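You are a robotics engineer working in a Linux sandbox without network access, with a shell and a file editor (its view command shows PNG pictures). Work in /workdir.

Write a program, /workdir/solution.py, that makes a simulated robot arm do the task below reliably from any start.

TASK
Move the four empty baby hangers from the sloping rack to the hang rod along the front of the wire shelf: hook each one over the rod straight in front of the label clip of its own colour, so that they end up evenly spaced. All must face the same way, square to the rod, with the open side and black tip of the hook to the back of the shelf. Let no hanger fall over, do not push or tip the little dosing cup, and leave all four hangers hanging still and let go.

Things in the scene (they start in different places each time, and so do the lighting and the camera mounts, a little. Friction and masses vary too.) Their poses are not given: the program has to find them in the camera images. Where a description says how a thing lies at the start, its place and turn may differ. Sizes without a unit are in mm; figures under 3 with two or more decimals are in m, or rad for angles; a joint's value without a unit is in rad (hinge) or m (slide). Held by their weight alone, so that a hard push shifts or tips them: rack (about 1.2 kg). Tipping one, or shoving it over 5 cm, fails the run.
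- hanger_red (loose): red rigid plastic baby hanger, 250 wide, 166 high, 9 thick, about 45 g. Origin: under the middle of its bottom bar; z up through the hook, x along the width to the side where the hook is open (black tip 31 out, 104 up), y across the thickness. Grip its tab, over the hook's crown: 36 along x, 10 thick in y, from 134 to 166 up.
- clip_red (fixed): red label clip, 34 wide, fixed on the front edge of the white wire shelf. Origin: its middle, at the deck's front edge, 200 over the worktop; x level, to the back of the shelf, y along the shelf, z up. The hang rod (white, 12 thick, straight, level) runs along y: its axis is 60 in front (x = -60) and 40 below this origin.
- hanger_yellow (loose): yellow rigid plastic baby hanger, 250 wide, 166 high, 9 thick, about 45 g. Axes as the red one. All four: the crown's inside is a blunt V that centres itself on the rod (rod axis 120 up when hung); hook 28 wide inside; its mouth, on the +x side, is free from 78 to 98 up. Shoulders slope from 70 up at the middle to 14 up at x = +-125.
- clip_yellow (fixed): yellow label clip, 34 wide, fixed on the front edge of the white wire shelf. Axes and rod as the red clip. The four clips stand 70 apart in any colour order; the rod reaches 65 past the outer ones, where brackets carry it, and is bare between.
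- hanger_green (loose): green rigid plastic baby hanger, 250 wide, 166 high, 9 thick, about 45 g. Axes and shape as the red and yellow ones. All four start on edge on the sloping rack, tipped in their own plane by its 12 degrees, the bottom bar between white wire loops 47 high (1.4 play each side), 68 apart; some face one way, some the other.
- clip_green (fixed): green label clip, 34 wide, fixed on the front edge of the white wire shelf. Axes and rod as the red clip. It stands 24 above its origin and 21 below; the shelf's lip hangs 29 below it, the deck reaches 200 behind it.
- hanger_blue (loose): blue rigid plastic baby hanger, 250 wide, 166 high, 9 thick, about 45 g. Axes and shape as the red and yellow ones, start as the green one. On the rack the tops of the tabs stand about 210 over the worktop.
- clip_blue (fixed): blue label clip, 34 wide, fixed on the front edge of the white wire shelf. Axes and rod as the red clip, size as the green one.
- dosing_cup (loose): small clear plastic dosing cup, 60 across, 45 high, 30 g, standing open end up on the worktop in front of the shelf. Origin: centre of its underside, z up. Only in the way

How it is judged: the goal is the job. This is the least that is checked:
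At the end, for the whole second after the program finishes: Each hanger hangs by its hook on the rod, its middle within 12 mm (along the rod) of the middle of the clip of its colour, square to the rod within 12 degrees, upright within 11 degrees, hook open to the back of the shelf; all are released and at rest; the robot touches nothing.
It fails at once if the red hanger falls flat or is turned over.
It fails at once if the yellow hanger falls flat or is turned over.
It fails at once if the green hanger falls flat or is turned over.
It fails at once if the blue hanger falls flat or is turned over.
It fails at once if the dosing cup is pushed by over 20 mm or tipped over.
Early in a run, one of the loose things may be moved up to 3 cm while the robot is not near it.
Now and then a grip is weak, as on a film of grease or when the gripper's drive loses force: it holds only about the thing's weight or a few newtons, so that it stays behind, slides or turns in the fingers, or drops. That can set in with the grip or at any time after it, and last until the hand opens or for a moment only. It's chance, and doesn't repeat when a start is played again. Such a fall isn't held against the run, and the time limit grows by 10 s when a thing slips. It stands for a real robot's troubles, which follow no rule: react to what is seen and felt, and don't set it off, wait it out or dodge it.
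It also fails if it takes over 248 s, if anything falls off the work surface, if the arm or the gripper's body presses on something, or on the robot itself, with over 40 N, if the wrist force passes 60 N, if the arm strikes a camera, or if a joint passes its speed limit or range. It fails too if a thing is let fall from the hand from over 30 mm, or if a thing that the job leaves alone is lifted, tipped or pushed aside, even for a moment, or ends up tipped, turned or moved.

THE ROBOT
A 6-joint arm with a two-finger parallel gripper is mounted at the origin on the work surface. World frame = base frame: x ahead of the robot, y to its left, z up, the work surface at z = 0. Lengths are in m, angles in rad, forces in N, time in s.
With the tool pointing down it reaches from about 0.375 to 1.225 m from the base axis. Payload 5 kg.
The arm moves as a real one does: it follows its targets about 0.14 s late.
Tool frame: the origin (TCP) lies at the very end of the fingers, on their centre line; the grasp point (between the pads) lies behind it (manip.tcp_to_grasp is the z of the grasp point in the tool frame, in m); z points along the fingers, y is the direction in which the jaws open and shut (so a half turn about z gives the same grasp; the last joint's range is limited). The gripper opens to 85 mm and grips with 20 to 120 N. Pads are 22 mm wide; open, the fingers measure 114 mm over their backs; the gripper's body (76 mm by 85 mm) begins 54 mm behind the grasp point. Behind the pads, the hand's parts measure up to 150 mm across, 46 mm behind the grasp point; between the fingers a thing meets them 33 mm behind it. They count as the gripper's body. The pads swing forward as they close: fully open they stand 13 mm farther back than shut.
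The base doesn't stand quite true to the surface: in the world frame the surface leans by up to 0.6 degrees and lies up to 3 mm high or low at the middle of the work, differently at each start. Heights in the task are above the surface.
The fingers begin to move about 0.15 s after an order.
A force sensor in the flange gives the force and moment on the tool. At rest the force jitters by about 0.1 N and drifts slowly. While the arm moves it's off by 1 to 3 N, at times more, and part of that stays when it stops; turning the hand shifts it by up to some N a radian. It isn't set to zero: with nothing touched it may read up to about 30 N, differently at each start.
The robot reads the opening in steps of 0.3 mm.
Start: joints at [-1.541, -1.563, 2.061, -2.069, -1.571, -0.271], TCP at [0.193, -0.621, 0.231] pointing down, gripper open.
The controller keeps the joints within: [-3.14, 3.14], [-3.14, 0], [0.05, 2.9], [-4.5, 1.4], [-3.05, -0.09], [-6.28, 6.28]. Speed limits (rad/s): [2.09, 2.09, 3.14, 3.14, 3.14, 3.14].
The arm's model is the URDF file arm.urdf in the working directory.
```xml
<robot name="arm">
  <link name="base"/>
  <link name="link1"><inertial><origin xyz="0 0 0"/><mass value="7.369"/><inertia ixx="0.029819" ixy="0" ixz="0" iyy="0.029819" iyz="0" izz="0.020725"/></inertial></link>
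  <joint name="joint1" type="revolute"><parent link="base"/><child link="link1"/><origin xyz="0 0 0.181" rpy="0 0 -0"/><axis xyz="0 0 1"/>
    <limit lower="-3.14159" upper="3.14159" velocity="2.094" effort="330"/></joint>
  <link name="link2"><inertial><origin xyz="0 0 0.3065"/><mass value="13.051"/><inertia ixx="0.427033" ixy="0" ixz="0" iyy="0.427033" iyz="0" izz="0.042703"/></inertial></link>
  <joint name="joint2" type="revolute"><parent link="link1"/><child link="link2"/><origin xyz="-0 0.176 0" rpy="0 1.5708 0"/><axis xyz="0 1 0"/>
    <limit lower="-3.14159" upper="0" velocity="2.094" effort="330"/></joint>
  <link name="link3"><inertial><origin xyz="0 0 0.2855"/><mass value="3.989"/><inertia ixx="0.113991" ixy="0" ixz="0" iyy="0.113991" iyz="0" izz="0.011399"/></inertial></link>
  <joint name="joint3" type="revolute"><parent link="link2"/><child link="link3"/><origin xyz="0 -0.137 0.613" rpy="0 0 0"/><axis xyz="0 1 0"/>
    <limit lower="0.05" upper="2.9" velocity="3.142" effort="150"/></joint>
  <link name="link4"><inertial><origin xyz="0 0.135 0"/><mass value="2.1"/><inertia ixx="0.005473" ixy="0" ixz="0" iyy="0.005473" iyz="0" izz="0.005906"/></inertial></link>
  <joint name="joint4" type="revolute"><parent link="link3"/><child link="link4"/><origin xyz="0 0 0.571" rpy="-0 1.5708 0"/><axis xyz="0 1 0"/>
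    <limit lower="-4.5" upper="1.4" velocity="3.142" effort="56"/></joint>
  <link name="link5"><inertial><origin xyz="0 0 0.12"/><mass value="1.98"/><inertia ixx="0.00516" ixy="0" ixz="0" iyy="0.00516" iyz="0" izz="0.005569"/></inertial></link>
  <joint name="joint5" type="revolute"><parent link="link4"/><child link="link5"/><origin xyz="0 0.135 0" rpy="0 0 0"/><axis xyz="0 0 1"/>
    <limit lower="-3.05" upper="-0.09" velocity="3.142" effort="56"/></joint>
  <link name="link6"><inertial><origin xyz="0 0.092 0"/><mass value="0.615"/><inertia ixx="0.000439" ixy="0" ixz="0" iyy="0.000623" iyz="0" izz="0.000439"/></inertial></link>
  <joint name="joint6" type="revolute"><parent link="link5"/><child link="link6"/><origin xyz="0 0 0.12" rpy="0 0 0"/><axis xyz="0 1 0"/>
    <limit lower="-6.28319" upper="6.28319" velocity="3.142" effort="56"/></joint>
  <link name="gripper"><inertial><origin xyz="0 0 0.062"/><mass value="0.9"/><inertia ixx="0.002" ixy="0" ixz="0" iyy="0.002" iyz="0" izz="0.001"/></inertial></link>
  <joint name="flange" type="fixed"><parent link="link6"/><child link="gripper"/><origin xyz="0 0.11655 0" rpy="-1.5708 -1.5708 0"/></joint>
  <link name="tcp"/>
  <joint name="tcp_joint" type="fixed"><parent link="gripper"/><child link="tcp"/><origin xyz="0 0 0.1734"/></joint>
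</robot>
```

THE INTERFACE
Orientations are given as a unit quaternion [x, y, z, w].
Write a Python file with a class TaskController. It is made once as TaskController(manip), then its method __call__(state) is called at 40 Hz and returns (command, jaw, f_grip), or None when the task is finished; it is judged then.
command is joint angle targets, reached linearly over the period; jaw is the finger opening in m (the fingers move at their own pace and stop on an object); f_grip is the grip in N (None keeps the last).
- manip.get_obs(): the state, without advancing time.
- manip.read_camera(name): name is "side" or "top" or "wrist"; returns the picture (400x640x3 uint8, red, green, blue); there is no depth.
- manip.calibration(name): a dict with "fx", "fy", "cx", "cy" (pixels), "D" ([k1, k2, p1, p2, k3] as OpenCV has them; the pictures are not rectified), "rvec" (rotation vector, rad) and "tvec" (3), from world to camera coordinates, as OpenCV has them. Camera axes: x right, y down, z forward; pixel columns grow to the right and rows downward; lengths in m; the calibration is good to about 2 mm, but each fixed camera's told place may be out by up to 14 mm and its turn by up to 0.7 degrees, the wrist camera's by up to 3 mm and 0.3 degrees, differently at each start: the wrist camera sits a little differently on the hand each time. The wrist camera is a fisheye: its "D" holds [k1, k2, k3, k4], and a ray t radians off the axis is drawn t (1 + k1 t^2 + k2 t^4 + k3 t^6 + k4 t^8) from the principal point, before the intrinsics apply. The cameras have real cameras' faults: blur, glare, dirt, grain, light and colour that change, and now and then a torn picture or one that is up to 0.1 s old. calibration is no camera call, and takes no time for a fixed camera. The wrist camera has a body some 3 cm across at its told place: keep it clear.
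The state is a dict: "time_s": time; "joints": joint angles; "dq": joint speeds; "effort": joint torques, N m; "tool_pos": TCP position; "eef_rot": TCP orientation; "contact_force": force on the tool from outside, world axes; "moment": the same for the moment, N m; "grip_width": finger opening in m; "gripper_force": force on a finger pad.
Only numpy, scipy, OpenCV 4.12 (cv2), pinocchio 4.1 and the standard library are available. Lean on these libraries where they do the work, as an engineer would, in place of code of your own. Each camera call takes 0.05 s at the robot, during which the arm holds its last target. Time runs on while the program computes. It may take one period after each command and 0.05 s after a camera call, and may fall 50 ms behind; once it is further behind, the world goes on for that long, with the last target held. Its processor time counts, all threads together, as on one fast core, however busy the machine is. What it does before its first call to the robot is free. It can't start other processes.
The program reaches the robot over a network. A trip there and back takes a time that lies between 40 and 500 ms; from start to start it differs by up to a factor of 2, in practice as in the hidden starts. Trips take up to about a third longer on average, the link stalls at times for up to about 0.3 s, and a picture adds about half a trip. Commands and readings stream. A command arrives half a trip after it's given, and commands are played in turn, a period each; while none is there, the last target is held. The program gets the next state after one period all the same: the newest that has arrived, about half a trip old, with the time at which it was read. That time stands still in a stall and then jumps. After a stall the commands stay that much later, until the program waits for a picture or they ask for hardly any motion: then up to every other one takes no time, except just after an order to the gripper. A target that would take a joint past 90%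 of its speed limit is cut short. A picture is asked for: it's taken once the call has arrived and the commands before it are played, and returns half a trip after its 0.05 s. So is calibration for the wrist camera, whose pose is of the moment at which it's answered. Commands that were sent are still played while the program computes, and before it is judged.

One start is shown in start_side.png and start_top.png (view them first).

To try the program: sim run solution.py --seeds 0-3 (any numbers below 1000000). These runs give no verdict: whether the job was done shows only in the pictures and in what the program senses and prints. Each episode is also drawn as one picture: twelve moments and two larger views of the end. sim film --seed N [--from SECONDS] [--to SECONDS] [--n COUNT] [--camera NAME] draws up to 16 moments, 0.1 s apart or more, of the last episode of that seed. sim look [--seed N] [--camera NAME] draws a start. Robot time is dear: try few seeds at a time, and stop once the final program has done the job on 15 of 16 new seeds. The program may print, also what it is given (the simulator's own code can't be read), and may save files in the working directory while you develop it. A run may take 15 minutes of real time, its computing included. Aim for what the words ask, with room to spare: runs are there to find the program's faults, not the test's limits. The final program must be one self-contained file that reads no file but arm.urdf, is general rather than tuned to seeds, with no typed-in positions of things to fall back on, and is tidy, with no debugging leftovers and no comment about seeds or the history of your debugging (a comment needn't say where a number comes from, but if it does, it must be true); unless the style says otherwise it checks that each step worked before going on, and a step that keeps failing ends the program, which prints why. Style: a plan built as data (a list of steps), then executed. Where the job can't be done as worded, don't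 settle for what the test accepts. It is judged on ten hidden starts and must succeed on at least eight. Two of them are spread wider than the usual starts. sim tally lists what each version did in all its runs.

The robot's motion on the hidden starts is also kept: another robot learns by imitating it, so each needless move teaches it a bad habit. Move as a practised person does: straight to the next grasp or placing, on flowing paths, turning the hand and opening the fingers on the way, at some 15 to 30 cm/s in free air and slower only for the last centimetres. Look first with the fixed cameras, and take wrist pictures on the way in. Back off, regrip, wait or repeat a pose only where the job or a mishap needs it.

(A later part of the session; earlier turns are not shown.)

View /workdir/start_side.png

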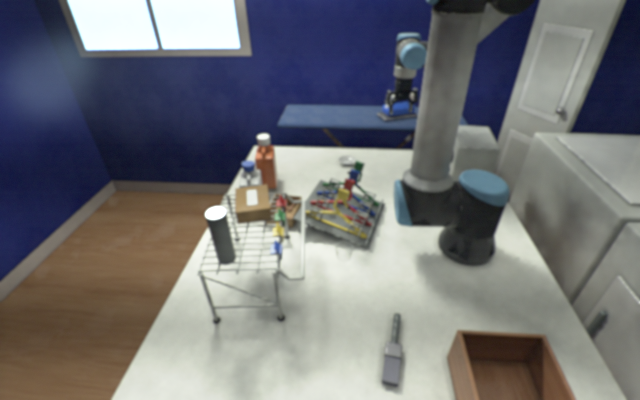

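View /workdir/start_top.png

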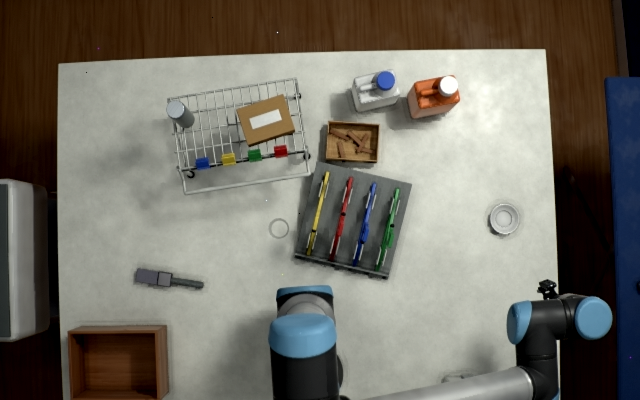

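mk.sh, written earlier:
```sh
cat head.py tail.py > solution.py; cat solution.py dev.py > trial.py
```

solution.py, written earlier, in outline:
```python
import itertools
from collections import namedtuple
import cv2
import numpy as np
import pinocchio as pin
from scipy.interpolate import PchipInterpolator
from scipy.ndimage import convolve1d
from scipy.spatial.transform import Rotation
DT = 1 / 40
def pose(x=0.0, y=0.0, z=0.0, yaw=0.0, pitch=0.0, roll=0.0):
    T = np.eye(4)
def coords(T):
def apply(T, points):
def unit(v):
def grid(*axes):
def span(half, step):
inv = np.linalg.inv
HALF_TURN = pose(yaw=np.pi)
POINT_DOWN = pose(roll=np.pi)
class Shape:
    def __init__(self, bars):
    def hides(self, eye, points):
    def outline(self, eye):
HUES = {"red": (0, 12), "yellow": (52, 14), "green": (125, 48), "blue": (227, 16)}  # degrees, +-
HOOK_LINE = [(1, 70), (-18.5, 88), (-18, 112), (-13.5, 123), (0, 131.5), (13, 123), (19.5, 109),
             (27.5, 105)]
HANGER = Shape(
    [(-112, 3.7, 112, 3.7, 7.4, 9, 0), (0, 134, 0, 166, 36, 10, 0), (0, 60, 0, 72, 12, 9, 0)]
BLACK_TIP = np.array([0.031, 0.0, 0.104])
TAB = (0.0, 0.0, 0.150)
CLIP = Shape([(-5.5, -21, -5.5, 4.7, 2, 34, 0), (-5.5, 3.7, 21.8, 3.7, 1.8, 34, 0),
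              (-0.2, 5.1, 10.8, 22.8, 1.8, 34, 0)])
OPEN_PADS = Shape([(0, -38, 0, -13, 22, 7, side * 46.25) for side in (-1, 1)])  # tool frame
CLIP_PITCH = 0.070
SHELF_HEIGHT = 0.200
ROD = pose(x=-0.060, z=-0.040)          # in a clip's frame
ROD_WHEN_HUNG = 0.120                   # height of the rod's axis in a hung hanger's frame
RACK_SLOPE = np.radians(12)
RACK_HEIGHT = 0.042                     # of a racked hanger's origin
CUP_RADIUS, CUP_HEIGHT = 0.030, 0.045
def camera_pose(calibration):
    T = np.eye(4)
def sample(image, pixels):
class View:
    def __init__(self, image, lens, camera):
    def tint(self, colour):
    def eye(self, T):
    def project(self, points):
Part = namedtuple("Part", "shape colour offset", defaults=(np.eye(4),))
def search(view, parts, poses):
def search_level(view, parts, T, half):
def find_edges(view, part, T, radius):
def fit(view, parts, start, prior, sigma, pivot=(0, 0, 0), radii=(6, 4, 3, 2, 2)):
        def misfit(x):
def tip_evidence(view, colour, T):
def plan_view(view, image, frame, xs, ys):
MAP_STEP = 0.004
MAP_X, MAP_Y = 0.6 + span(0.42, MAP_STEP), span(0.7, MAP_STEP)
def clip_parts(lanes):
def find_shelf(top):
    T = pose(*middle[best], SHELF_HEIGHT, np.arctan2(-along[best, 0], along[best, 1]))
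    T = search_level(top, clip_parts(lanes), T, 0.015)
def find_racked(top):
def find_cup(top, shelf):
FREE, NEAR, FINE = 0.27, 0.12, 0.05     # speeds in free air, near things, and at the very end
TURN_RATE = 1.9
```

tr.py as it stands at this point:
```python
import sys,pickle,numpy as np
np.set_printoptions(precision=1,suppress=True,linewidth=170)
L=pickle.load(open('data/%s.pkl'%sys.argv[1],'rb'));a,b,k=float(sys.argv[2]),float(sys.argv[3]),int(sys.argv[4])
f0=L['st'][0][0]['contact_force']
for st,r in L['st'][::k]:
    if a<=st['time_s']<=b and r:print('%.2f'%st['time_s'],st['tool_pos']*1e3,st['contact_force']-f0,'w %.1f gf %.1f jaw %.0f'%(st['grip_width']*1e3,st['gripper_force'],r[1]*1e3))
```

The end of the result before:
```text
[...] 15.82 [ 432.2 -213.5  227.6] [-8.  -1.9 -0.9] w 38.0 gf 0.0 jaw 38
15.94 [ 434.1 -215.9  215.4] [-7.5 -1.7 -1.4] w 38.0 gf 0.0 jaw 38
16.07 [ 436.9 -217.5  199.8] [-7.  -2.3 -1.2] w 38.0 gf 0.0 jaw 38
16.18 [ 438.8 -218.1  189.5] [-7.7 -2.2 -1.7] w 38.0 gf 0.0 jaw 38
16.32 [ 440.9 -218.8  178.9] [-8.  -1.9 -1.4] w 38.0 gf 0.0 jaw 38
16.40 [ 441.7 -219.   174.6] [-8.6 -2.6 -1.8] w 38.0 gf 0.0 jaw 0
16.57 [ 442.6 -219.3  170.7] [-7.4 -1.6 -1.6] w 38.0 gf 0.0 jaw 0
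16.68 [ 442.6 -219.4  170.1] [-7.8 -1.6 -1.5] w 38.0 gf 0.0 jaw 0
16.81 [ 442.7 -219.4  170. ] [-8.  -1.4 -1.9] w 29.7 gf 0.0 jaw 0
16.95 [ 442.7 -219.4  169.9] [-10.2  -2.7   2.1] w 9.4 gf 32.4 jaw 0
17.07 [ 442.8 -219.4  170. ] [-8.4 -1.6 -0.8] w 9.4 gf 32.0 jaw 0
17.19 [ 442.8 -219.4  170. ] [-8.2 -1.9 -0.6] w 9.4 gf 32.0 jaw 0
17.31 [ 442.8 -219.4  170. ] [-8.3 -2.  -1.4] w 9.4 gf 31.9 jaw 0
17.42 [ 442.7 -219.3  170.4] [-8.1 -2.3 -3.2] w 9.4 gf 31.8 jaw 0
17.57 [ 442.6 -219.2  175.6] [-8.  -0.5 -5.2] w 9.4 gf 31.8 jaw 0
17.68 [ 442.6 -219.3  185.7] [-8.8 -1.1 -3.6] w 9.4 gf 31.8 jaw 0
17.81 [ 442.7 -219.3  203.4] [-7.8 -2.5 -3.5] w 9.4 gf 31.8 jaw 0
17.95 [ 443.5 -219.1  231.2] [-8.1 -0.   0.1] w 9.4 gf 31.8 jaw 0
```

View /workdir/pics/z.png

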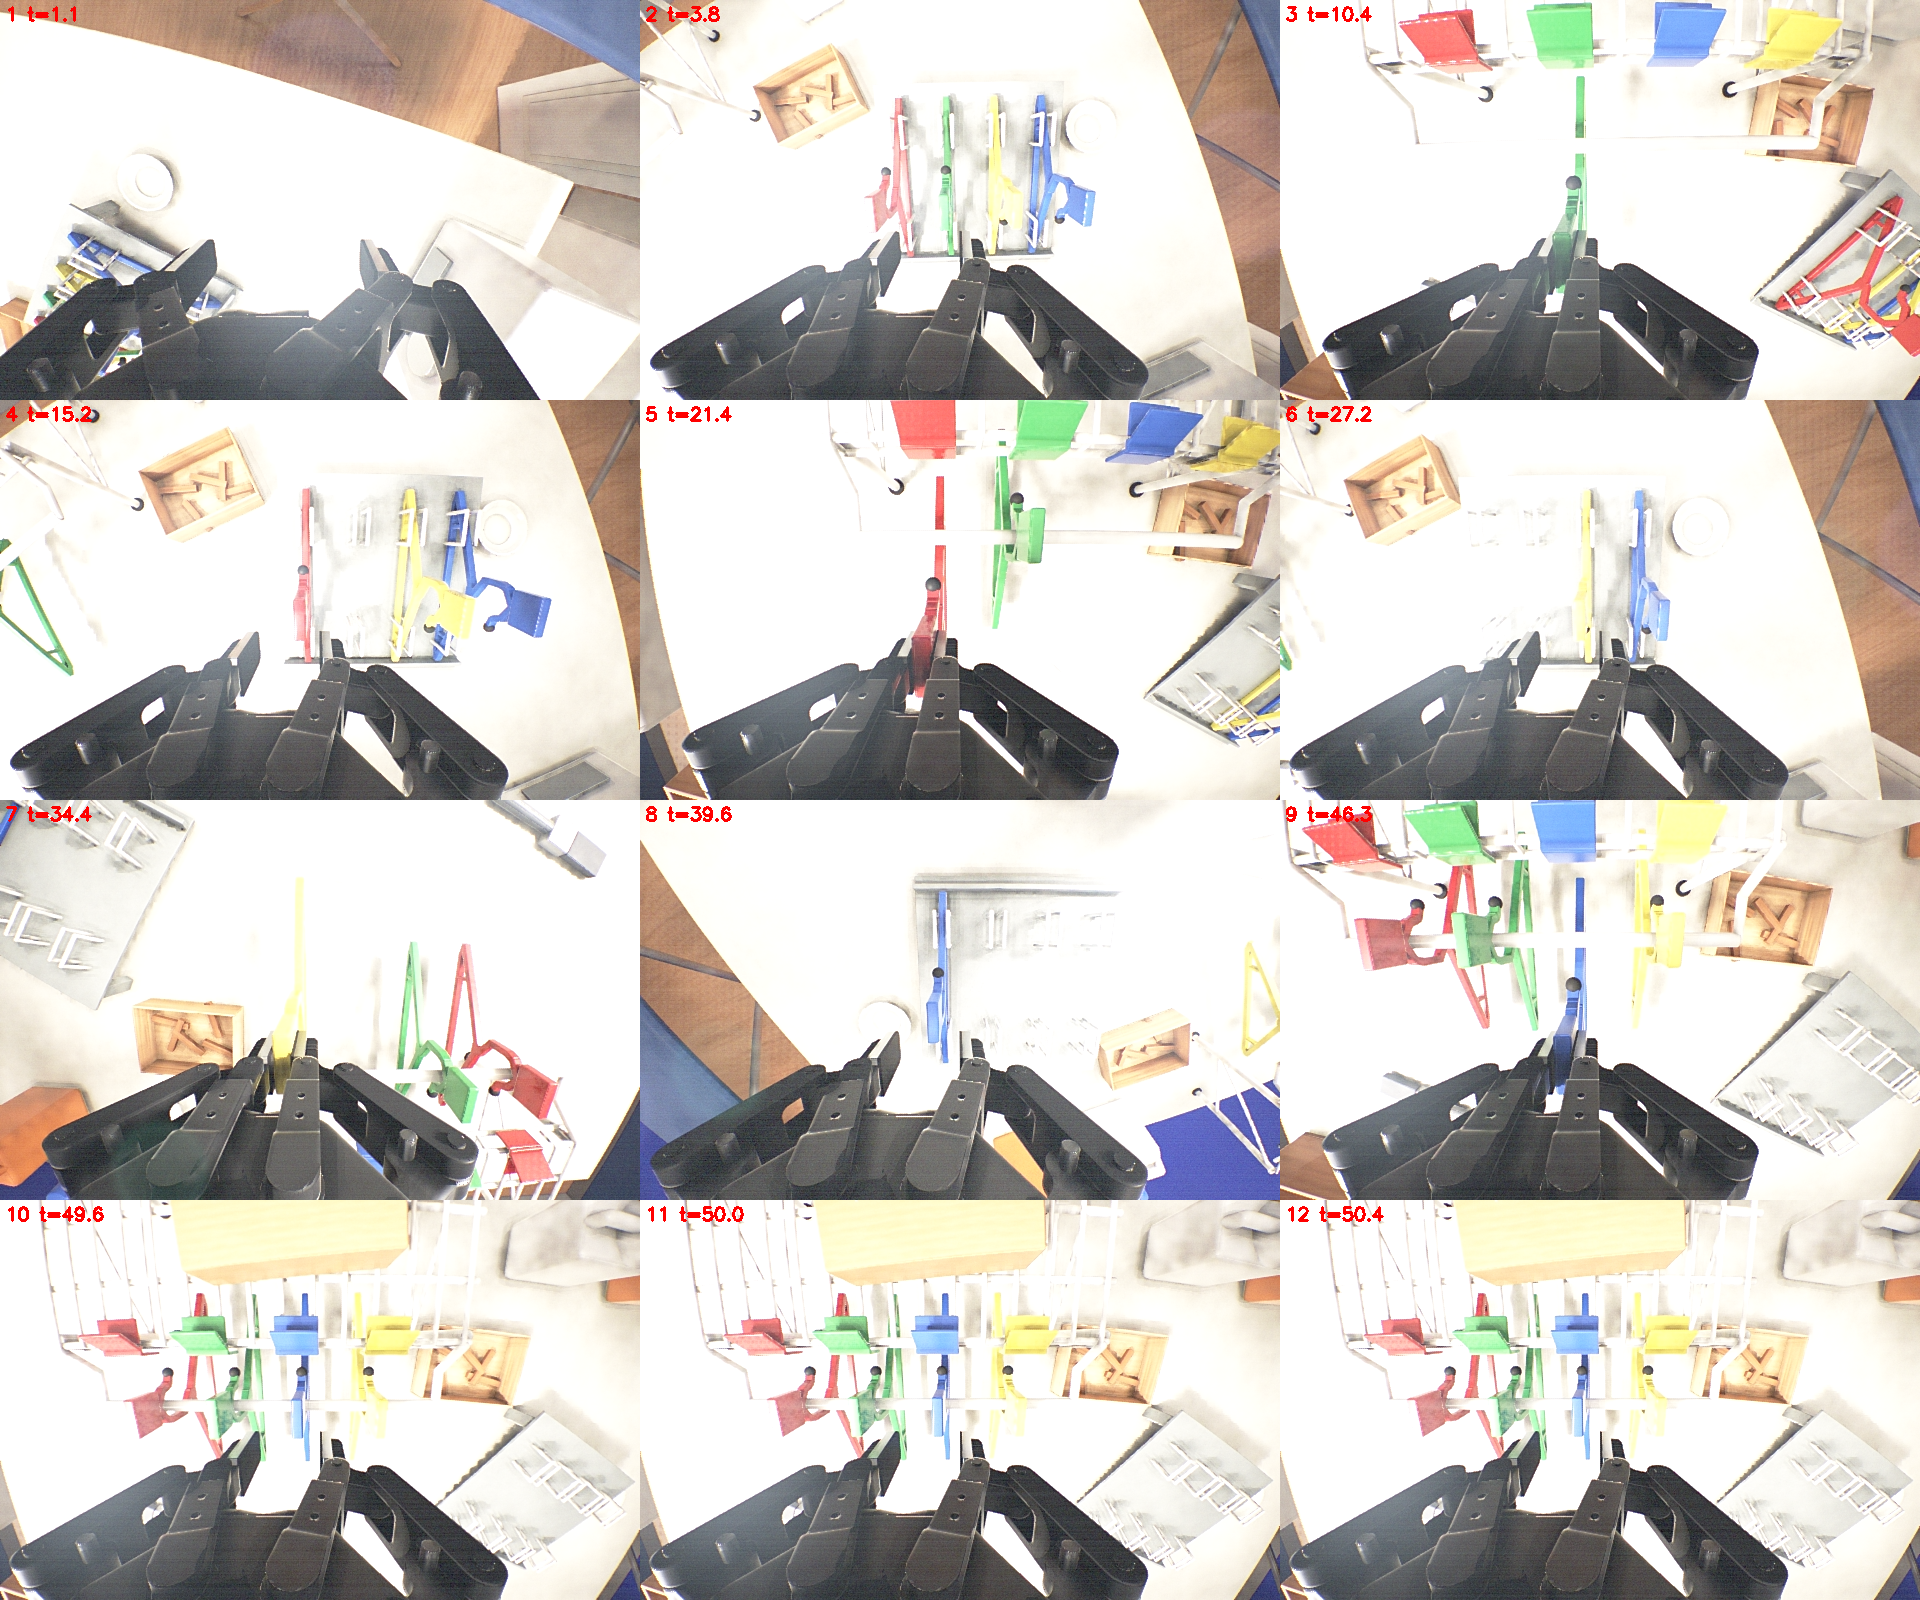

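```bash
cd /workdir; export OMP_NUM_THREADS=1 OPENBLAS_NUM_THREADS=1; cat > hung.py <<'E'
import sys,pickle
from solution import *
np.set_printoptions(precision=1,suppress=True,linewidth=190)
L=pickle.load(open('data/%s.pkl'%sys.argv[1],'rb'));arm=Arm();k=np.r_[[1e3]*3,[57.3]*3]
for p in L['pics'][-int(sys.argv[2]):]:
    if p['name']!='wrist':continue
    v=View(p['im'],L['cal_wrist'],arm.tool(p['st']['joints'])@p['mount'])
    S,m=fit(v,clip_parts(p['lanes']),p['shelf'],p['shelf'],[0.005, 0.005, 0.004, 0.02, 0.006, 0.006])
    o=[]
    for c,y in p['lanes'].items():
        R=S@pose(y=y)@ROD;T=R@pose(z=-.12)
        T,m=fit(v,[Part(HANGER,c)],T,T,[.005,.01,.005,.05,.05,.03],(0,0,.12),(8,6,4,3,2,2));o.append('%s%.2f'%(coords(inv(R)@T@pose(z=.12))*k,m))
    print('%.1f'%p['st']['time_s'],coords(S)*k,*o)
st=L['st'];last=1
for i,(s,r) in enumerate(st):
    if r and r[1]>.01 and last==0:
        F=np.array([a['contact_force'] for a,_ in st[i-15:i+25]]);F-=F[:5].mean(0);print('release',round(s['time_s'],1),F[np.linalg.norm(F,axis=1).argmax()])
    if r:last=r[1]
E
python3 hung.py r_14431151 12; sed -i 's/^SEAT_GAP = .*/SEAT_GAP = 0.005/' tail.py; sh mk.sh;  sim run trial.py --seeds 4-7
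```

```text
49.6 [663.9 150.9 206.5   7.7  -0.1   0.4] [-2.1  5.9 -3.4  0.5 -0.6 -0.5]0.41 [-1.3  0.7 -3.5  0.3 -0.2 -0.1]0.59 [-1.8  2.9 -2.5 -0.3  0.2  0.3]0.55 [-1.3  0.5 -3.3 -0.   0.3  1.1]0.72
50.0 [664.2 150.7 203.5   7.7  -0.1   0.5] [-1.9  5.5 -3.6  0.4 -0.4 -0.6]0.44 [-1.4  0.7 -3.9  0.1 -0.3 -0.1]0.60 [-1.6  3.1 -2.5 -0.4  0.3 -0. ]0.54 [-1.2  0.6 -3.2 -0.1  0.3  1. ]0.69
50.4 [664.2 150.7 203.5   7.7  -0.1   0.4] [-1.9  5.6 -3.8  0.4 -0.5 -0.6]0.45 [-1.3  0.7 -3.9  0.1 -0.3 -0.1]0.61 [-1.6  3.  -2.5 -0.4  0.3  0.1]0.54 [-1.   0.6 -3.  -0.1  0.5  1. ]0.71
50.7 [664.2 150.7 203.5   7.7  -0.1   0.4] [-1.9  5.5 -3.5  0.6 -0.5 -0.6]0.46 [-1.3  0.7 -3.9  0.1 -0.3 -0.1]0.61 [-1.6  3.2 -2.4 -0.4  0.3 -0. ]0.55 [-1.   0.6 -3.2 -0.   0.4  0.9]0.72
51.2 [664.2 150.8 203.6   7.7  -0.    0.4] [-1.9  5.6 -3.8  0.4 -0.5 -0.6]0.48 [-1.4  0.7 -4.   0.1 -0.3 -0.1]0.61 [-1.6  3.  -2.5 -0.4  0.2  0.1]0.54 [-1.1  0.7 -3.1 -0.1  0.4  0.9]0.73
51.6 [664.1 150.7 203.4   7.7  -0.1   0.5] [-2.   5.6 -3.5  0.5 -0.5 -0.7]0.45 [-1.3  0.7 -3.9  0.1 -0.3 -0.1]0.61 [-1.6  3.1 -2.5 -0.4  0.3  0.1]0.55 [-1.   0.6 -3.  -0.1  0.4  0.9]0.72
52.0 [664.2 150.7 203.4   7.7  -0.1   0.4] [-1.9  5.4 -3.5  0.6 -0.5 -0.6]0.46 [-1.4  0.7 -3.9  0.1 -0.3 -0.1]0.61 [-1.7  3.2 -2.5 -0.3  0.3 -0. ]0.57 [-1.1  0.6 -3.4 -0.1  0.4  1. ]0.69
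52.4 [664.2 150.7 203.4   7.7  -0.1   0.4] [-1.9  5.6 -3.6  0.7 -0.4 -0.5]0.45 [-1.3  0.7 -3.9  0.1 -0.3 -0.1]0.61 [-1.6  3.  -2.5 -0.3  0.3  0.1]0.55 [-1.1  0.7 -3.1 -0.1  0.4  0.9]0.69
52.7 [664.2 150.7 203.5   7.7  -0.1   0.5] [-1.8  5.2 -3.3  0.7 -0.4 -0.5]0.45 [-1.4  0.7 -3.8  0.1 -0.3 -0.1]0.61 [-1.6  3.1 -2.4 -0.4  0.3 -0. ]0.56 [-1.   0.6 -3.1 -0.1  0.5  0.9]0.72
53.2 [664.2 150.8 203.5   7.7  -0.    0.4] [-1.7  5.4 -3.6  0.5 -0.4 -0.5]0.46 [-1.3  0.7 -3.9  0.1 -0.3 -0.1]0.60 [-1.5  3.2 -2.4 -0.4  0.4 -0.1]0.55 [-1.1  0.6 -3.2 -0.1  0.4  0.9]0.72
53.6 [664.1 150.7 203.4   7.7  -0.1   0.4] [-1.8  5.5 -3.6  0.5 -0.5 -0.5]0.45 [-1.3  0.7 -3.9  0.1 -0.3 -0.1]0.61 [-1.6  3.2 -2.5 -0.4  0.3 -0. ]0.55 [-1.   0.6 -2.9 -0.1  0.5  1. ]0.70
53.9 [664.2 150.7 203.4   7.7  -0.1   0.4] [-2.   5.7 -3.8  0.5 -0.5 -0.6]0.45 [-1.3  0.7 -4.   0.1 -0.3 -0.1]0.61 [-1.7  3.4 -2.5 -0.4  0.3 -0.1]0.55 [-1.   0.6 -3.  -0.1  0.5  1. ]0.70
release 11.9 [-15.7  -1.5  29.9]
release 23.0 [-10.2  -2.   16.5]
release 36.0 [2.8 0.6 7.2]
release 47.9 [-17.6  -0.2  28.8]
seed 4: ran (56.22 s, 0.37 s of it while the program computed)
  peaks (forces smoothed over 0.04 s; joint_speed as a share of its limit): {'wrist_N': 19.25, 'joint_speed': 0.73}
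  printed:
    pads [ 0.3454 -0.3105 -0.0617] 0.4473684210526316
    sight red [ 0.5167 -0.1057  0.0396 -0.1269 -0.2073 -0.0061] 0.66 4.0
    sight yellow [ 0.508  -0.1739  0.0409  3.0207  0.2066  0.0008] 0.81 3.5787356
    sight green [ 0.4988 -0.241   0.0417 -0.1233 -0.2093  0.0049] 0.88 3.0
    sight blue [ 0.4914 -0.3096  0.0407  3.0203  0.2059  0.0091] 0.74 3.354126
    in hand [ 0.463  -0.7421 -0.4853  5.531   6.5     4.8491] 0.43795620437956206 0.63779044
    shelf [ 0.5648  0.1522  0.1989  0.0163 -0.     -0.0016] 0.7580645161290323
    sight red [ 0.5174 -0.1077  0.0402 -0.1235 -0.2059  0.0026] 0.88 5.0
    in hand [ 0.146  -0.4204 -0.2597  2.5571  7.0572  4.9127] 0.4852941176470588 0.73741853
    shelf [0.5635 0.1522 0.1991 0.0186 0.0008 0.0015] 0.8243243243243243
    sight yellow [ 0.5075 -0.1748  0.0412  3.017   0.2088 -0.0049] 0.9 4.5126534
    in hand [-0.9441  0.3407 -0.7129 -0.3516 -3.7997 -6.2221] 0.5547445255474452 1.0
    shelf [0.5627 0.1532 0.1995 0.0237 0.0005 0.0022] 0.2883895131086142
    sight blue [ 0.4903 -0.3119  0.0397  3.0149  0.2053  0.0133] 0.89 4.0830755
    in hand [-1.1052 -0.6001  0.3848  4.7019 -2.6126  3.6465] 0.5220588235294118 1.0
    shelf [ 0.5656  0.1522  0.1987  0.0205  0.001  -0.0005] 0.7524271844660194
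    log r_14524125
seed 5: ran (55.29 s, 0.44 s of it while the program computed)
  peaks (forces smoothed over 0.04 s; joint_speed as a share of its limit): {'wrist_N': 2.47, 'joint_speed': 0.63}
  printed:
    pads [ 1.6969  0.3508 -0.2463] 0.32894736842105265
    sight red [ 0.4988 -0.0596  0.0397 -0.1984 -0.2094  0.0106] 0.78 3.0
    sight yellow [ 0.4851 -0.1255  0.0381  2.946   0.2086 -0.0056] 0.68 1.3360708
    sight green [ 0.4727 -0.1926  0.0388 -0.196  -0.2046  0.0021] 0.81 3.2113292
    sight blue [ 0.4598 -0.2586  0.0384  2.9438  0.2052 -0.0043] 0.66 3.2801223
    in hand [ 0.3319 -1.2128 -0.6361 -0.1524 15.1521  6.1884] 0.5851851851851851 0.35246587
    shelf [ 0.5604  0.3261  0.1996  0.0829 -0.0007  0.0026] 0.8307086614173228
    sight green [ 0.4705 -0.1949  0.0369 -0.2007 -0.2045  0.0124] 0.89 3.8861966
    in hand [-0.3507 -0.916  -0.1065  1.3152  1.2862  7.0843] 0.5555555555555556 -0.03730893
    shelf [ 0.5582  0.3261  0.2003  0.0836 -0.0003  0.0069] 0.7170731707317073
    sight yellow [ 0.4839 -0.1272  0.0372  2.9391  0.2127 -0.0102] 0.86 2.3360708
    in hand [-1.0668  0.8029 -0.7993 -0.7289 -3.8327 -6.298 ] 0.6296296296296297 1.0
    shelf [ 0.5589  0.3277  0.1985  0.0825 -0.0003  0.0064] 0.06741573033707865
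    sight blue [ 0.4564 -0.2614  0.0358  2.9437  0.2037 -0.0017] 0.84 4.2801223
    in hand [-0.5047 -0.9056 -0.0475  1.7061  4.5288  3.3291] 0.5220588235294118 0.12846732
    shelf [ 0.5596  0.3262  0.1993  0.0848 -0.0001  0.0065] 0.826530612244898
    log r_14517614
seed 6: ran (52.54 s, 0.36 s of it while the program computed)
  peaks (forces smoothed over 0.04 s; joint_speed as a share of its limit): {'wrist_N': 2.39, 'joint_speed': 0.74}
  printed:
    pads [ 0.213   0.6648 -0.5171] 0.3026315789473684
    sight red [ 0.5643  0.0073  0.0413  0.0394 -0.2064 -0.0053] 0.47 3.5064354
    sight yellow [ 0.5744 -0.1993  0.0415 -3.0841  0.2095  0.0132] 0.67 1.6928413
    sight green [ 0.5701 -0.1294  0.0425  0.0455 -0.2076  0.008 ] 0.83 2.1949282
    sight blue [ 0.5681 -0.0611  0.0408 -3.0963  0.2051  0.0039] 0.69 3.3016672
    in hand [-0.2494 -0.4569 -0.0984  3.3124  5.974   6.1941] 0.4264705882352941 -1.0
    shelf [ 0.6569  0.2746  0.2023  0.2391 -0.0003 -0.0001] 0.8140703517587939
    sight red [ 0.5657  0.0042  0.0423  0.0428 -0.2072  0.0061] 0.85 3.016752
    in hand [-0.0412 -0.2999 -0.2527  2.8503  6.403   6.2515] 0.5294117647058824 -0.6242461
    shelf [0.6556 0.2744 0.2029 0.2422 0.0007 0.0032] 0.7837837837837838
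    sight yellow [ 0.5722 -0.199   0.0415 -3.0967  0.2108 -0.0048] 0.9 2.6928413
    in hand [-0.8306 -0.3687 -0.4517  0.5254 -0.726  -2.3328] 0.5808823529411765 1.0
    shelf [0.6556 0.2752 0.2003 0.2392 0.0007 0.004 ] 0.055970149253731345
    sight blue [ 0.5714 -0.0644  0.0402 -3.0971  0.2041  0.0078] 0.91 3.4937415
    in hand [-0.9211 -0.1024  0.7038  1.9348 -7.3697  5.2433] 0.4264705882352941 -0.8319907
    shelf [0.6543 0.2743 0.2029 0.2431 0.001  0.0064] 0.8181818181818182
    log r_14521778
seed 7: ran (55.71 s, 0.36 s of it while the program computed)
  peaks (forces smoothed over 0.04 s; joint_speed as a share of its limit): {'wrist_N': 3.62, 'joint_speed': 0.73}
  printed:
    pads [-1.4513 -0.8284 -0.4376] 0.32894736842105265
    sight red [ 0.4033 -0.3061  0.0373 -0.2991 -0.2094  0.0086] 0.92 2.2069087
    sight yellow [ 0.3638 -0.437   0.0381  2.844   0.2074  0.003 ] 0.84 1.7704607
    sight green [ 0.4231 -0.2407  0.0381 -0.2963 -0.2112  0.0025] 0.75 2.606576
    sight blue [ 0.3832 -0.3719  0.0398  2.8455  0.2072  0.0028] 0.81 2.5035884
    in hand [-0.8459  0.271   0.2014  0.2348 18.0785  0.1076] 0.4264705882352941 0.42178297
    shelf [0.6077 0.2706 0.2033 0.072  0.0004 0.0033] 0.7676767676767676
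    sight green [ 0.4232 -0.2439  0.0371 -0.3038 -0.2111  0.0087] 0.93 2.9923773
    in hand [-0.3409  0.4415  0.0338  0.5404 -0.8865  3.8006] 0.5588235294117647 0.060457706
    shelf [0.6107 0.2706 0.2033 0.0724 0.0006 0.0004] 0.7272727272727273
    sight yellow [ 0.3608 -0.4375  0.0357  2.8376  0.208  -0.0066] 0.96 2.7704606
    in hand [ 1.2574  0.0764  0.4018  1.9209 -1.8788 -2.7336] 0.4740740740740741 1.0
    shelf [0.6107 0.2706 0.2033 0.0724 0.0006 0.0004] 0.0
    sight blue [ 0.3802 -0.3734  0.0372  2.84    0.2097  0.0003] 0.94 3.5035884
    in hand [-0.0957  0.1852  0.083   2.969   0.2651  1.0418] 0.5401459854014599 0.4756627
    shelf [0.6094 0.2704 0.2033 0.0727 0.0007 0.0047] 0.7142857142857143
    log r_14524489
seed 4 drawn, picture: /workdir/pics/film_14_4.png
seed 5 drawn, picture: /workdir/pics/film_14_5.png
seed 6 drawn, picture: /workdir/pics/film_14_6.png
seed 7 drawn, picture: /workdir/pics/film_14_7.png
4 run
```

```bash
cd /workdir; export OMP_NUM_THREADS=1 OPENBLAS_NUM_THREADS=1; for r in r_14524125 r_14517614 r_14521778 r_14524489; do python3 hung.py $r 1; done; python3 - <<'E'
import pickle,numpy as np
from solution import *
np.set_printoptions(precision=2,suppress=True,linewidth=190);arm=Arm()
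for n in('r_14431151','r_14524125'):
  L=pickle.load(open('data/%s.pkl'%n,'rb'));st=L['st'];last=1
  for i,(s,r) in enumerate(st):
    if r and r[1]>.01 and last==0:
        F=np.array([np.r_[a['contact_force'],a['moment']] for a,_ in st[i-15:i+25]]);F-=F[:5].mean(0)
        if abs(F).max()>5:
          print()
          for j in range(17,36,2):a=st[i-15+j][0];print(round(a['time_s'],2),a['tool_pos']*1e3,F[j],round(a['grip_width']*1e3,1))
    if r:last=r[1]
E
```

View /workdir/pics/film_14_4.png

```text
54.7 [565.5 151.4 199.    1.    0.1  -0. ] [-1.8 -2.6 -5.4  0.  -0.   0.4]0.62 [ 3.4 -2.4 -1.1 -0.6  5.2  0.8]0.53 [-0.7  0.5 -3.2  0.4  0.2 -0.2]0.68 [-0.5  1.1 -1.9  1.4  0.3  1.6]0.60
release 13.1 [ 1.1 -0.3  0.7]
release 23.4 [ 1.4  0.7 -0.3]
release 34.8 [ 3.3  1.5 19.1]
release 46.7 [ 1.3  0.9 -1.1]
53.8 [559.5 325.6 200.5   4.9  -0.    0.4] [-1.6  2.4 -5.2 -0.1 -0.2 -0. ]0.63 [-1.3  0.2 -4.4  0.2  0.2  0.1]0.78 [-0.1 -0.9 -3.  -0.1 -0.3  0.1]0.77 [-0.1  0.9 -2.4  0.4 -0.1  0.9]0.73
release 12.9 [ 0.7  1.1 -0.4]
release 24.4 [ 0.8  1.2 -0.9]
release 36.0 [ 2.   0.9 -0.8]
release 48.1 [-1.   1.6  0.4]
51.1 [654.2 273.5 203.5  13.8   0.    0.5] [-0.8  1.9 -3.4 -0.4  0.5 -0.1]0.40 [-0.7  2.6 -3.5  0.3  0.6 -0.2]0.47 [-1.5  3.2 -2.8 -0.1  0.1  0. ]0.45 [-0.9  1.3 -2.8 -0.3  0.3  0.2]0.80
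release 12.5 [ 1.  -0.9  0.2]
release 22.4 [ 0.7  0.8 -1.1]
release 34.3 [ 1.  -0.2 -1.8]
release 45.4 [0.5 1.  0.7]
54.3 [608.3 269.7 203.6   4.1   0.1   0.4] [-1.4  0.8 -4.6  0.  -1.2 -0.1]0.71 [-0.4  1.7 -2.3  0.   0.   0. ]0.80 [-0.7  2.2 -2.3  0.1  0.1 -0. ]0.55 [-0.1  1.2 -1.8  0.  -0.1  0.3]0.88
release 11.4 [ 1.4  0.3 -1.1]
release 23.2 [ 0.1 -1.2 -1.5]
release 36.5 [ 0.6  1.5 -1.2]
release 48.9 [ 1.2  1.8 -0.5]

12.0 [601.07 178.28 180.98] [ 0.34 -0.26 -1.18 -0.02  0.03 -0.01] 9.4
12.04 [601.19 178.26 179.69] [-0.16  0.1  -1.03 -0.01  0.05 -0.  ] 9.4
12.11 [601.25 178.29 178.11] [-13.99  -1.32  23.64  -0.45   4.25   0.  ] 9.4
12.15 [601.5  178.31 177.9 ] [-13.29  -1.96  25.41  -0.6    4.18   0.01] 9.4
12.2 [601.77 178.32 177.76] [-11.83  -0.88  24.43  -0.47   3.69  -0.02] 9.4
12.25 [601.93 178.34 177.66] [-13.47  -0.58  27.57  -0.52   4.05   0.  ] 9.4
12.31 [602.02 178.34 177.62] [-15.72  -1.45  29.94  -0.63   4.71   0.01] 9.4
12.34 [602.02 178.34 177.54] [-0.31  1.29  0.93  0.07  0.09 -0.  ] 10.8
12.39 [601.57 178.39 176.68] [-0.65  0.46 -0.33 -0.01  0.08 -0.  ] 17.8
12.43 [601.43 178.34 176.3 ] [-0.29  0.55 -0.08 -0.    0.05 -0.01] 24.1

23.07 [592.01 247.68 186.8 ] [ 0.24  0.03  0.47  0.01 -0.05  0.  ] 9.4
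23.1 [592.23 247.72 185.27] [ 0.43  0.73 -0.13  0.02 -0.04  0.01] 9.4
23.14 [592.45 247.76 183.44] [ 0.9   0.65 -0.6   0.01 -0.05 -0.01] 9.4
23.21 [592.64 247.81 180.85] [ 0.2   1.14  0.01  0.04 -0.02  0.01] 9.4
23.23 [592.67 247.82 180.3 ] [-0.17  1.04  0.02  0.03 -0.01  0.01] 9.4
23.31 [592.75 247.83 178.  ] [ 0.65  0.75 -0.59  0.02 -0.03  0.01] 9.4
23.35 [592.75 247.86 177.2 ] [ 1.1   0.63 -0.56  0.02 -0.02 -0.  ] 9.4
23.41 [592.9  247.89 176.69] [-7.   -1.19 12.43 -0.44  2.3   0.01] 9.4
23.44 [592.9  247.86 176.6 ] [-9.01 -1.42 14.71 -0.58  2.88  0.02] 9.4
23.51 [592.98 247.86 176.57] [-10.2   -1.95  16.47  -0.71   3.29   0.01] 9.4

36.05 [620.17  39.63 180.91] [ 0.38 -0.01  0.71 -0.01  0.03  0.02] 9.4
36.1 [620.27  39.7  179.16] [ 0.16 -0.16  0.4  -0.01  0.03  0.01] 9.4
36.15 [620.34  39.72 177.72] [-0.25  0.06  0.13 -0.    0.03  0.01] 9.4
36.19 [620.39  39.67 176.8 ] [ 2.08  0.63  4.96  0.15 -0.65  0.  ] 9.4
36.26 [620.91  39.64 176.32] [ 2.49  0.57  5.92  0.15 -0.76  0.  ] 9.4
36.32 [621.15  39.59 176.12] [ 3.1   0.77  6.82  0.19 -0.86  0.  ] 9.4
36.37 [621.23  39.56 176.01] [ 2.83  0.61  7.18  0.19 -0.86  0.  ] 9.4
36.41 [621.24  39.56 175.99] [ 1.48  0.24  2.19 -0.06 -0.35  0.02] 10.1
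36.46 [620.77  39.65 175.46] [-0.56  0.03  0.19  0.01  0.08  0.01] 16.8
36.52 [620.53  39.72 175.14] [0.03 0.19 0.3  0.01 0.04 0.  ] 26.5

47.96 [609.38 108.88 181.47] [ 0.75  1.05  0.11 -0.01  0.03 -0.01] 9.4
48.01 [609.48 108.87 179.92] [ 0.32  0.38  0.08 -0.03  0.01 -0.01] 9.4
48.06 [609.5  108.93 178.59] [ 0.62  0.2   0.27 -0.02  0.07 -0.01] 9.4
48.1 [609.62 108.95 178.09] [-12.93  -0.12  21.41  -0.05   3.99   0.02] 9.4
48.13 [609.69 108.89 177.96] [-18.14  -0.4   27.96  -0.03   5.45   0.03] 9.4
48.19 [609.85 108.89 177.82] [-17.19  -0.19  27.78   0.     5.3    0.03] 9.4
48.25 [609.98 108.87 177.8 ] [-17.01  -0.08  28.03   0.03   5.07   0.03] 9.4
48.29 [609.98 108.91 177.75] [-4.88 -0.25  9.57 -0.05  1.36 -0.  ] 10.1
48.34 [609.84 108.91 177.19] [ 0.09  0.03  0.13 -0.03  0.06  0.01] 16.8
48.39 [609.69 108.94 176.8 ] [ 0.1   0.39  0.47 -0.01  0.04 -0.01] 24.1

34.9 [498.14  45.95 196.56] [-0.16 -0.33  0.26  0.   -0.07  0.  ] 9.8
34.95 [500.57  45.98 193.44] [ 0.77  0.71 -0.07  0.02 -0.07  0.  ] 9.8
35.0 [502.35  46.03 190.4 ] [ 1.46  0.48  0.58  0.02 -0.09 -0.01] 9.8
35.04 [503.37  46.04 188.03] [ 1.26  0.65  0.25  0.01 -0.07 -0.  ] 9.8
35.08 [503.98  46.07 186.34] [ 1.19  0.23  0.69  0.01 -0.08 -0.01] 9.8
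35.15 [504.75  46.08 182.8 ] [-0.02  0.64  0.5   0.01 -0.04 -0.  ] 9.8
35.2 [505.01  46.11 180.85] [ 0.26  0.22  0.71  0.02 -0.03 -0.  ] 9.8
35.23 [505.11  46.11 180.  ] [ 1.13  0.26  0.09  0.01 -0.04 -0.  ] 9.8
35.27 [505.29  46.1  178.57] [ 2.88  0.93 10.98  0.35 -0.27 -0.05] 9.8
35.29 [505.58  46.11 178.45] [ 2.88  1.03 13.6   0.33 -0.03 -0.05] 9.8
```

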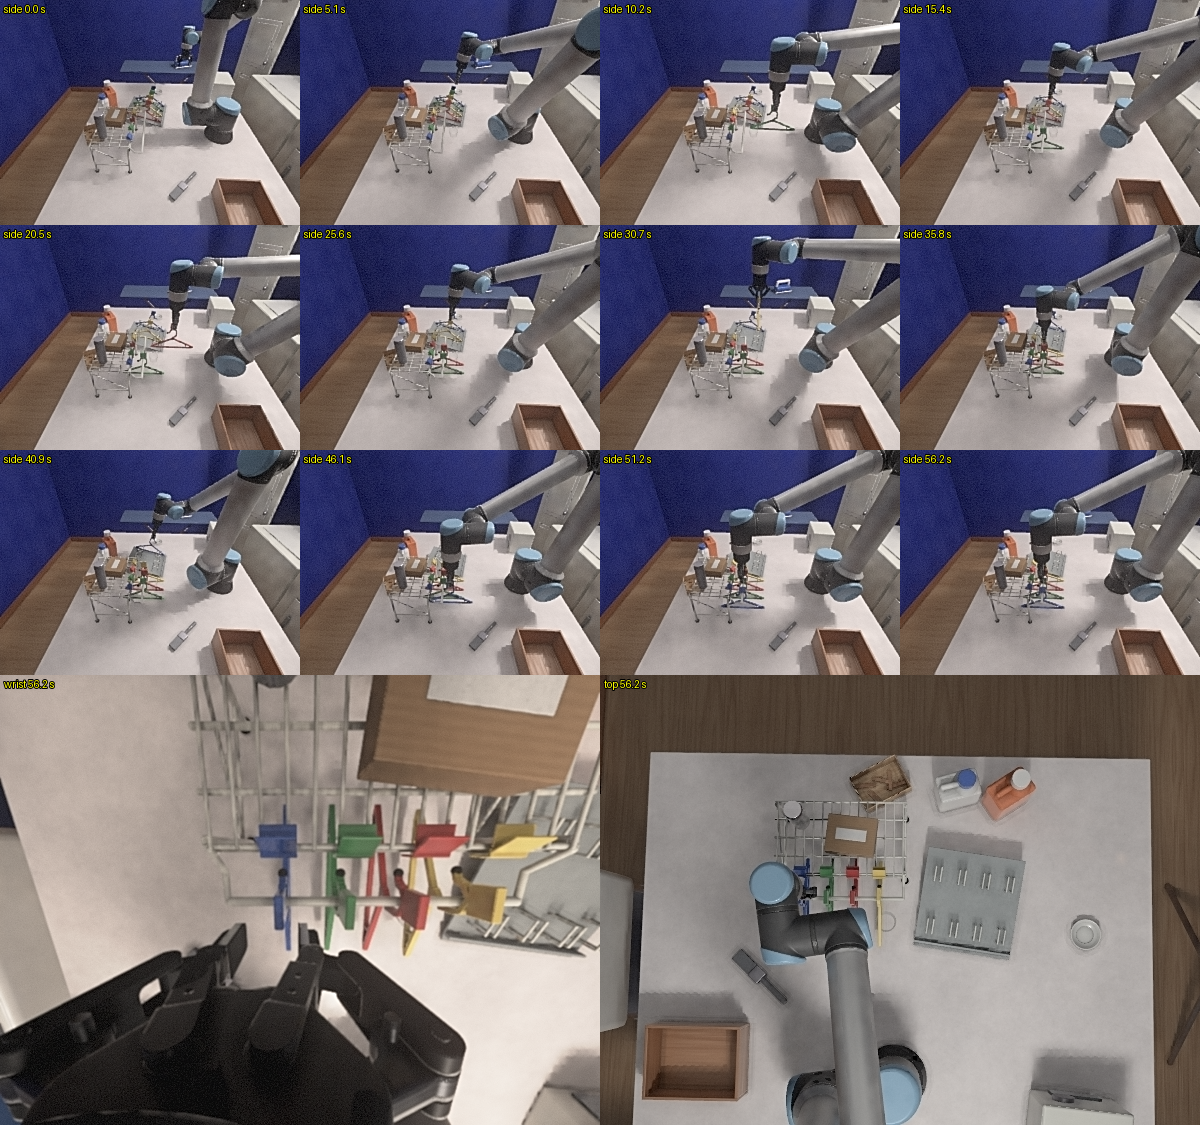

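```bash
cd /workdir; export OMP_NUM_THREADS=1 OPENBLAS_NUM_THREADS=1; cat > ov.py <<'E'
import sys,pickle
from solution import *
np.set_printoptions(precision=1,suppress=True,linewidth=190);arm=Arm();k=np.r_[[1e3]*3,[57.3]*3]
def draw(v,img,items,box,f):
    x,y,w,h=box;im=cv2.resize(img[y:y+h,x:x+w,::-1],None,fx=f,fy=f,interpolation=cv2.INTER_CUBIC)
    for sh,T in items:
        P=sh.outline(v.eye(T))[0]
        if sh is HANGER:P=np.r_[P,BLACK_TIP[None]]
        for u in v.project(apply(T,P)):cv2.circle(im,tuple(np.round((u-(x,y)+.5)*f-.5).astype(int)),1,(255,0,255),-1)
    return im
if __name__=='__main__':
  o=[]
  for n in('r_14431151','r_14524125'):
    L=pickle.load(open('data/%s.pkl'%n,'rb'));P=L['pics']
    V=lambda p:View(p['im'],L['cal_wrist'],arm.tool(p['st']['joints'])@p['mount'])
    v=V(P[2]);o.append(draw(v,P[2]['im'],[(HANGER,P[3]['hangers']['green'])],(265,70,75,240),4))
    for i in(3,):
        p=P[i];v=V(p);T=arm.tool(p['st']['joints'])@p['grip']
        T2,m=fit(v,[Part(HANGER,'green')],T,T,[.01,.01,.02,.05,.05,.05],TAB);print(coords(inv(T@pose(*TAB))@T2@pose(*TAB))*k,m)
        o.append(draw(v,p['im'],[(HANGER,T)],(255,70,75,240),4))
    p=P[-1];v=V(p);T=p['shelf']@pose(y=p['lanes']['blue'])@ROD@pose(z=-.12)
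    o.append(draw(v,p['im'],[(HANGER,T),(CLIP,p['shelf']@pose(y=p['lanes']['blue']))],(265,70,75,240),4))
  cv2.imwrite('pics/z.png',np.hstack(o))
E
python3 ov.py
```

View /workdir/pics/z.png

```text
[ 0.   0.2 -6.6  0.2 -0.6  0.4] 0.45185185185185184
[-0.2  0.5 -7.3  0.2 -0.4 -0.1] 0.5073529411764706
```

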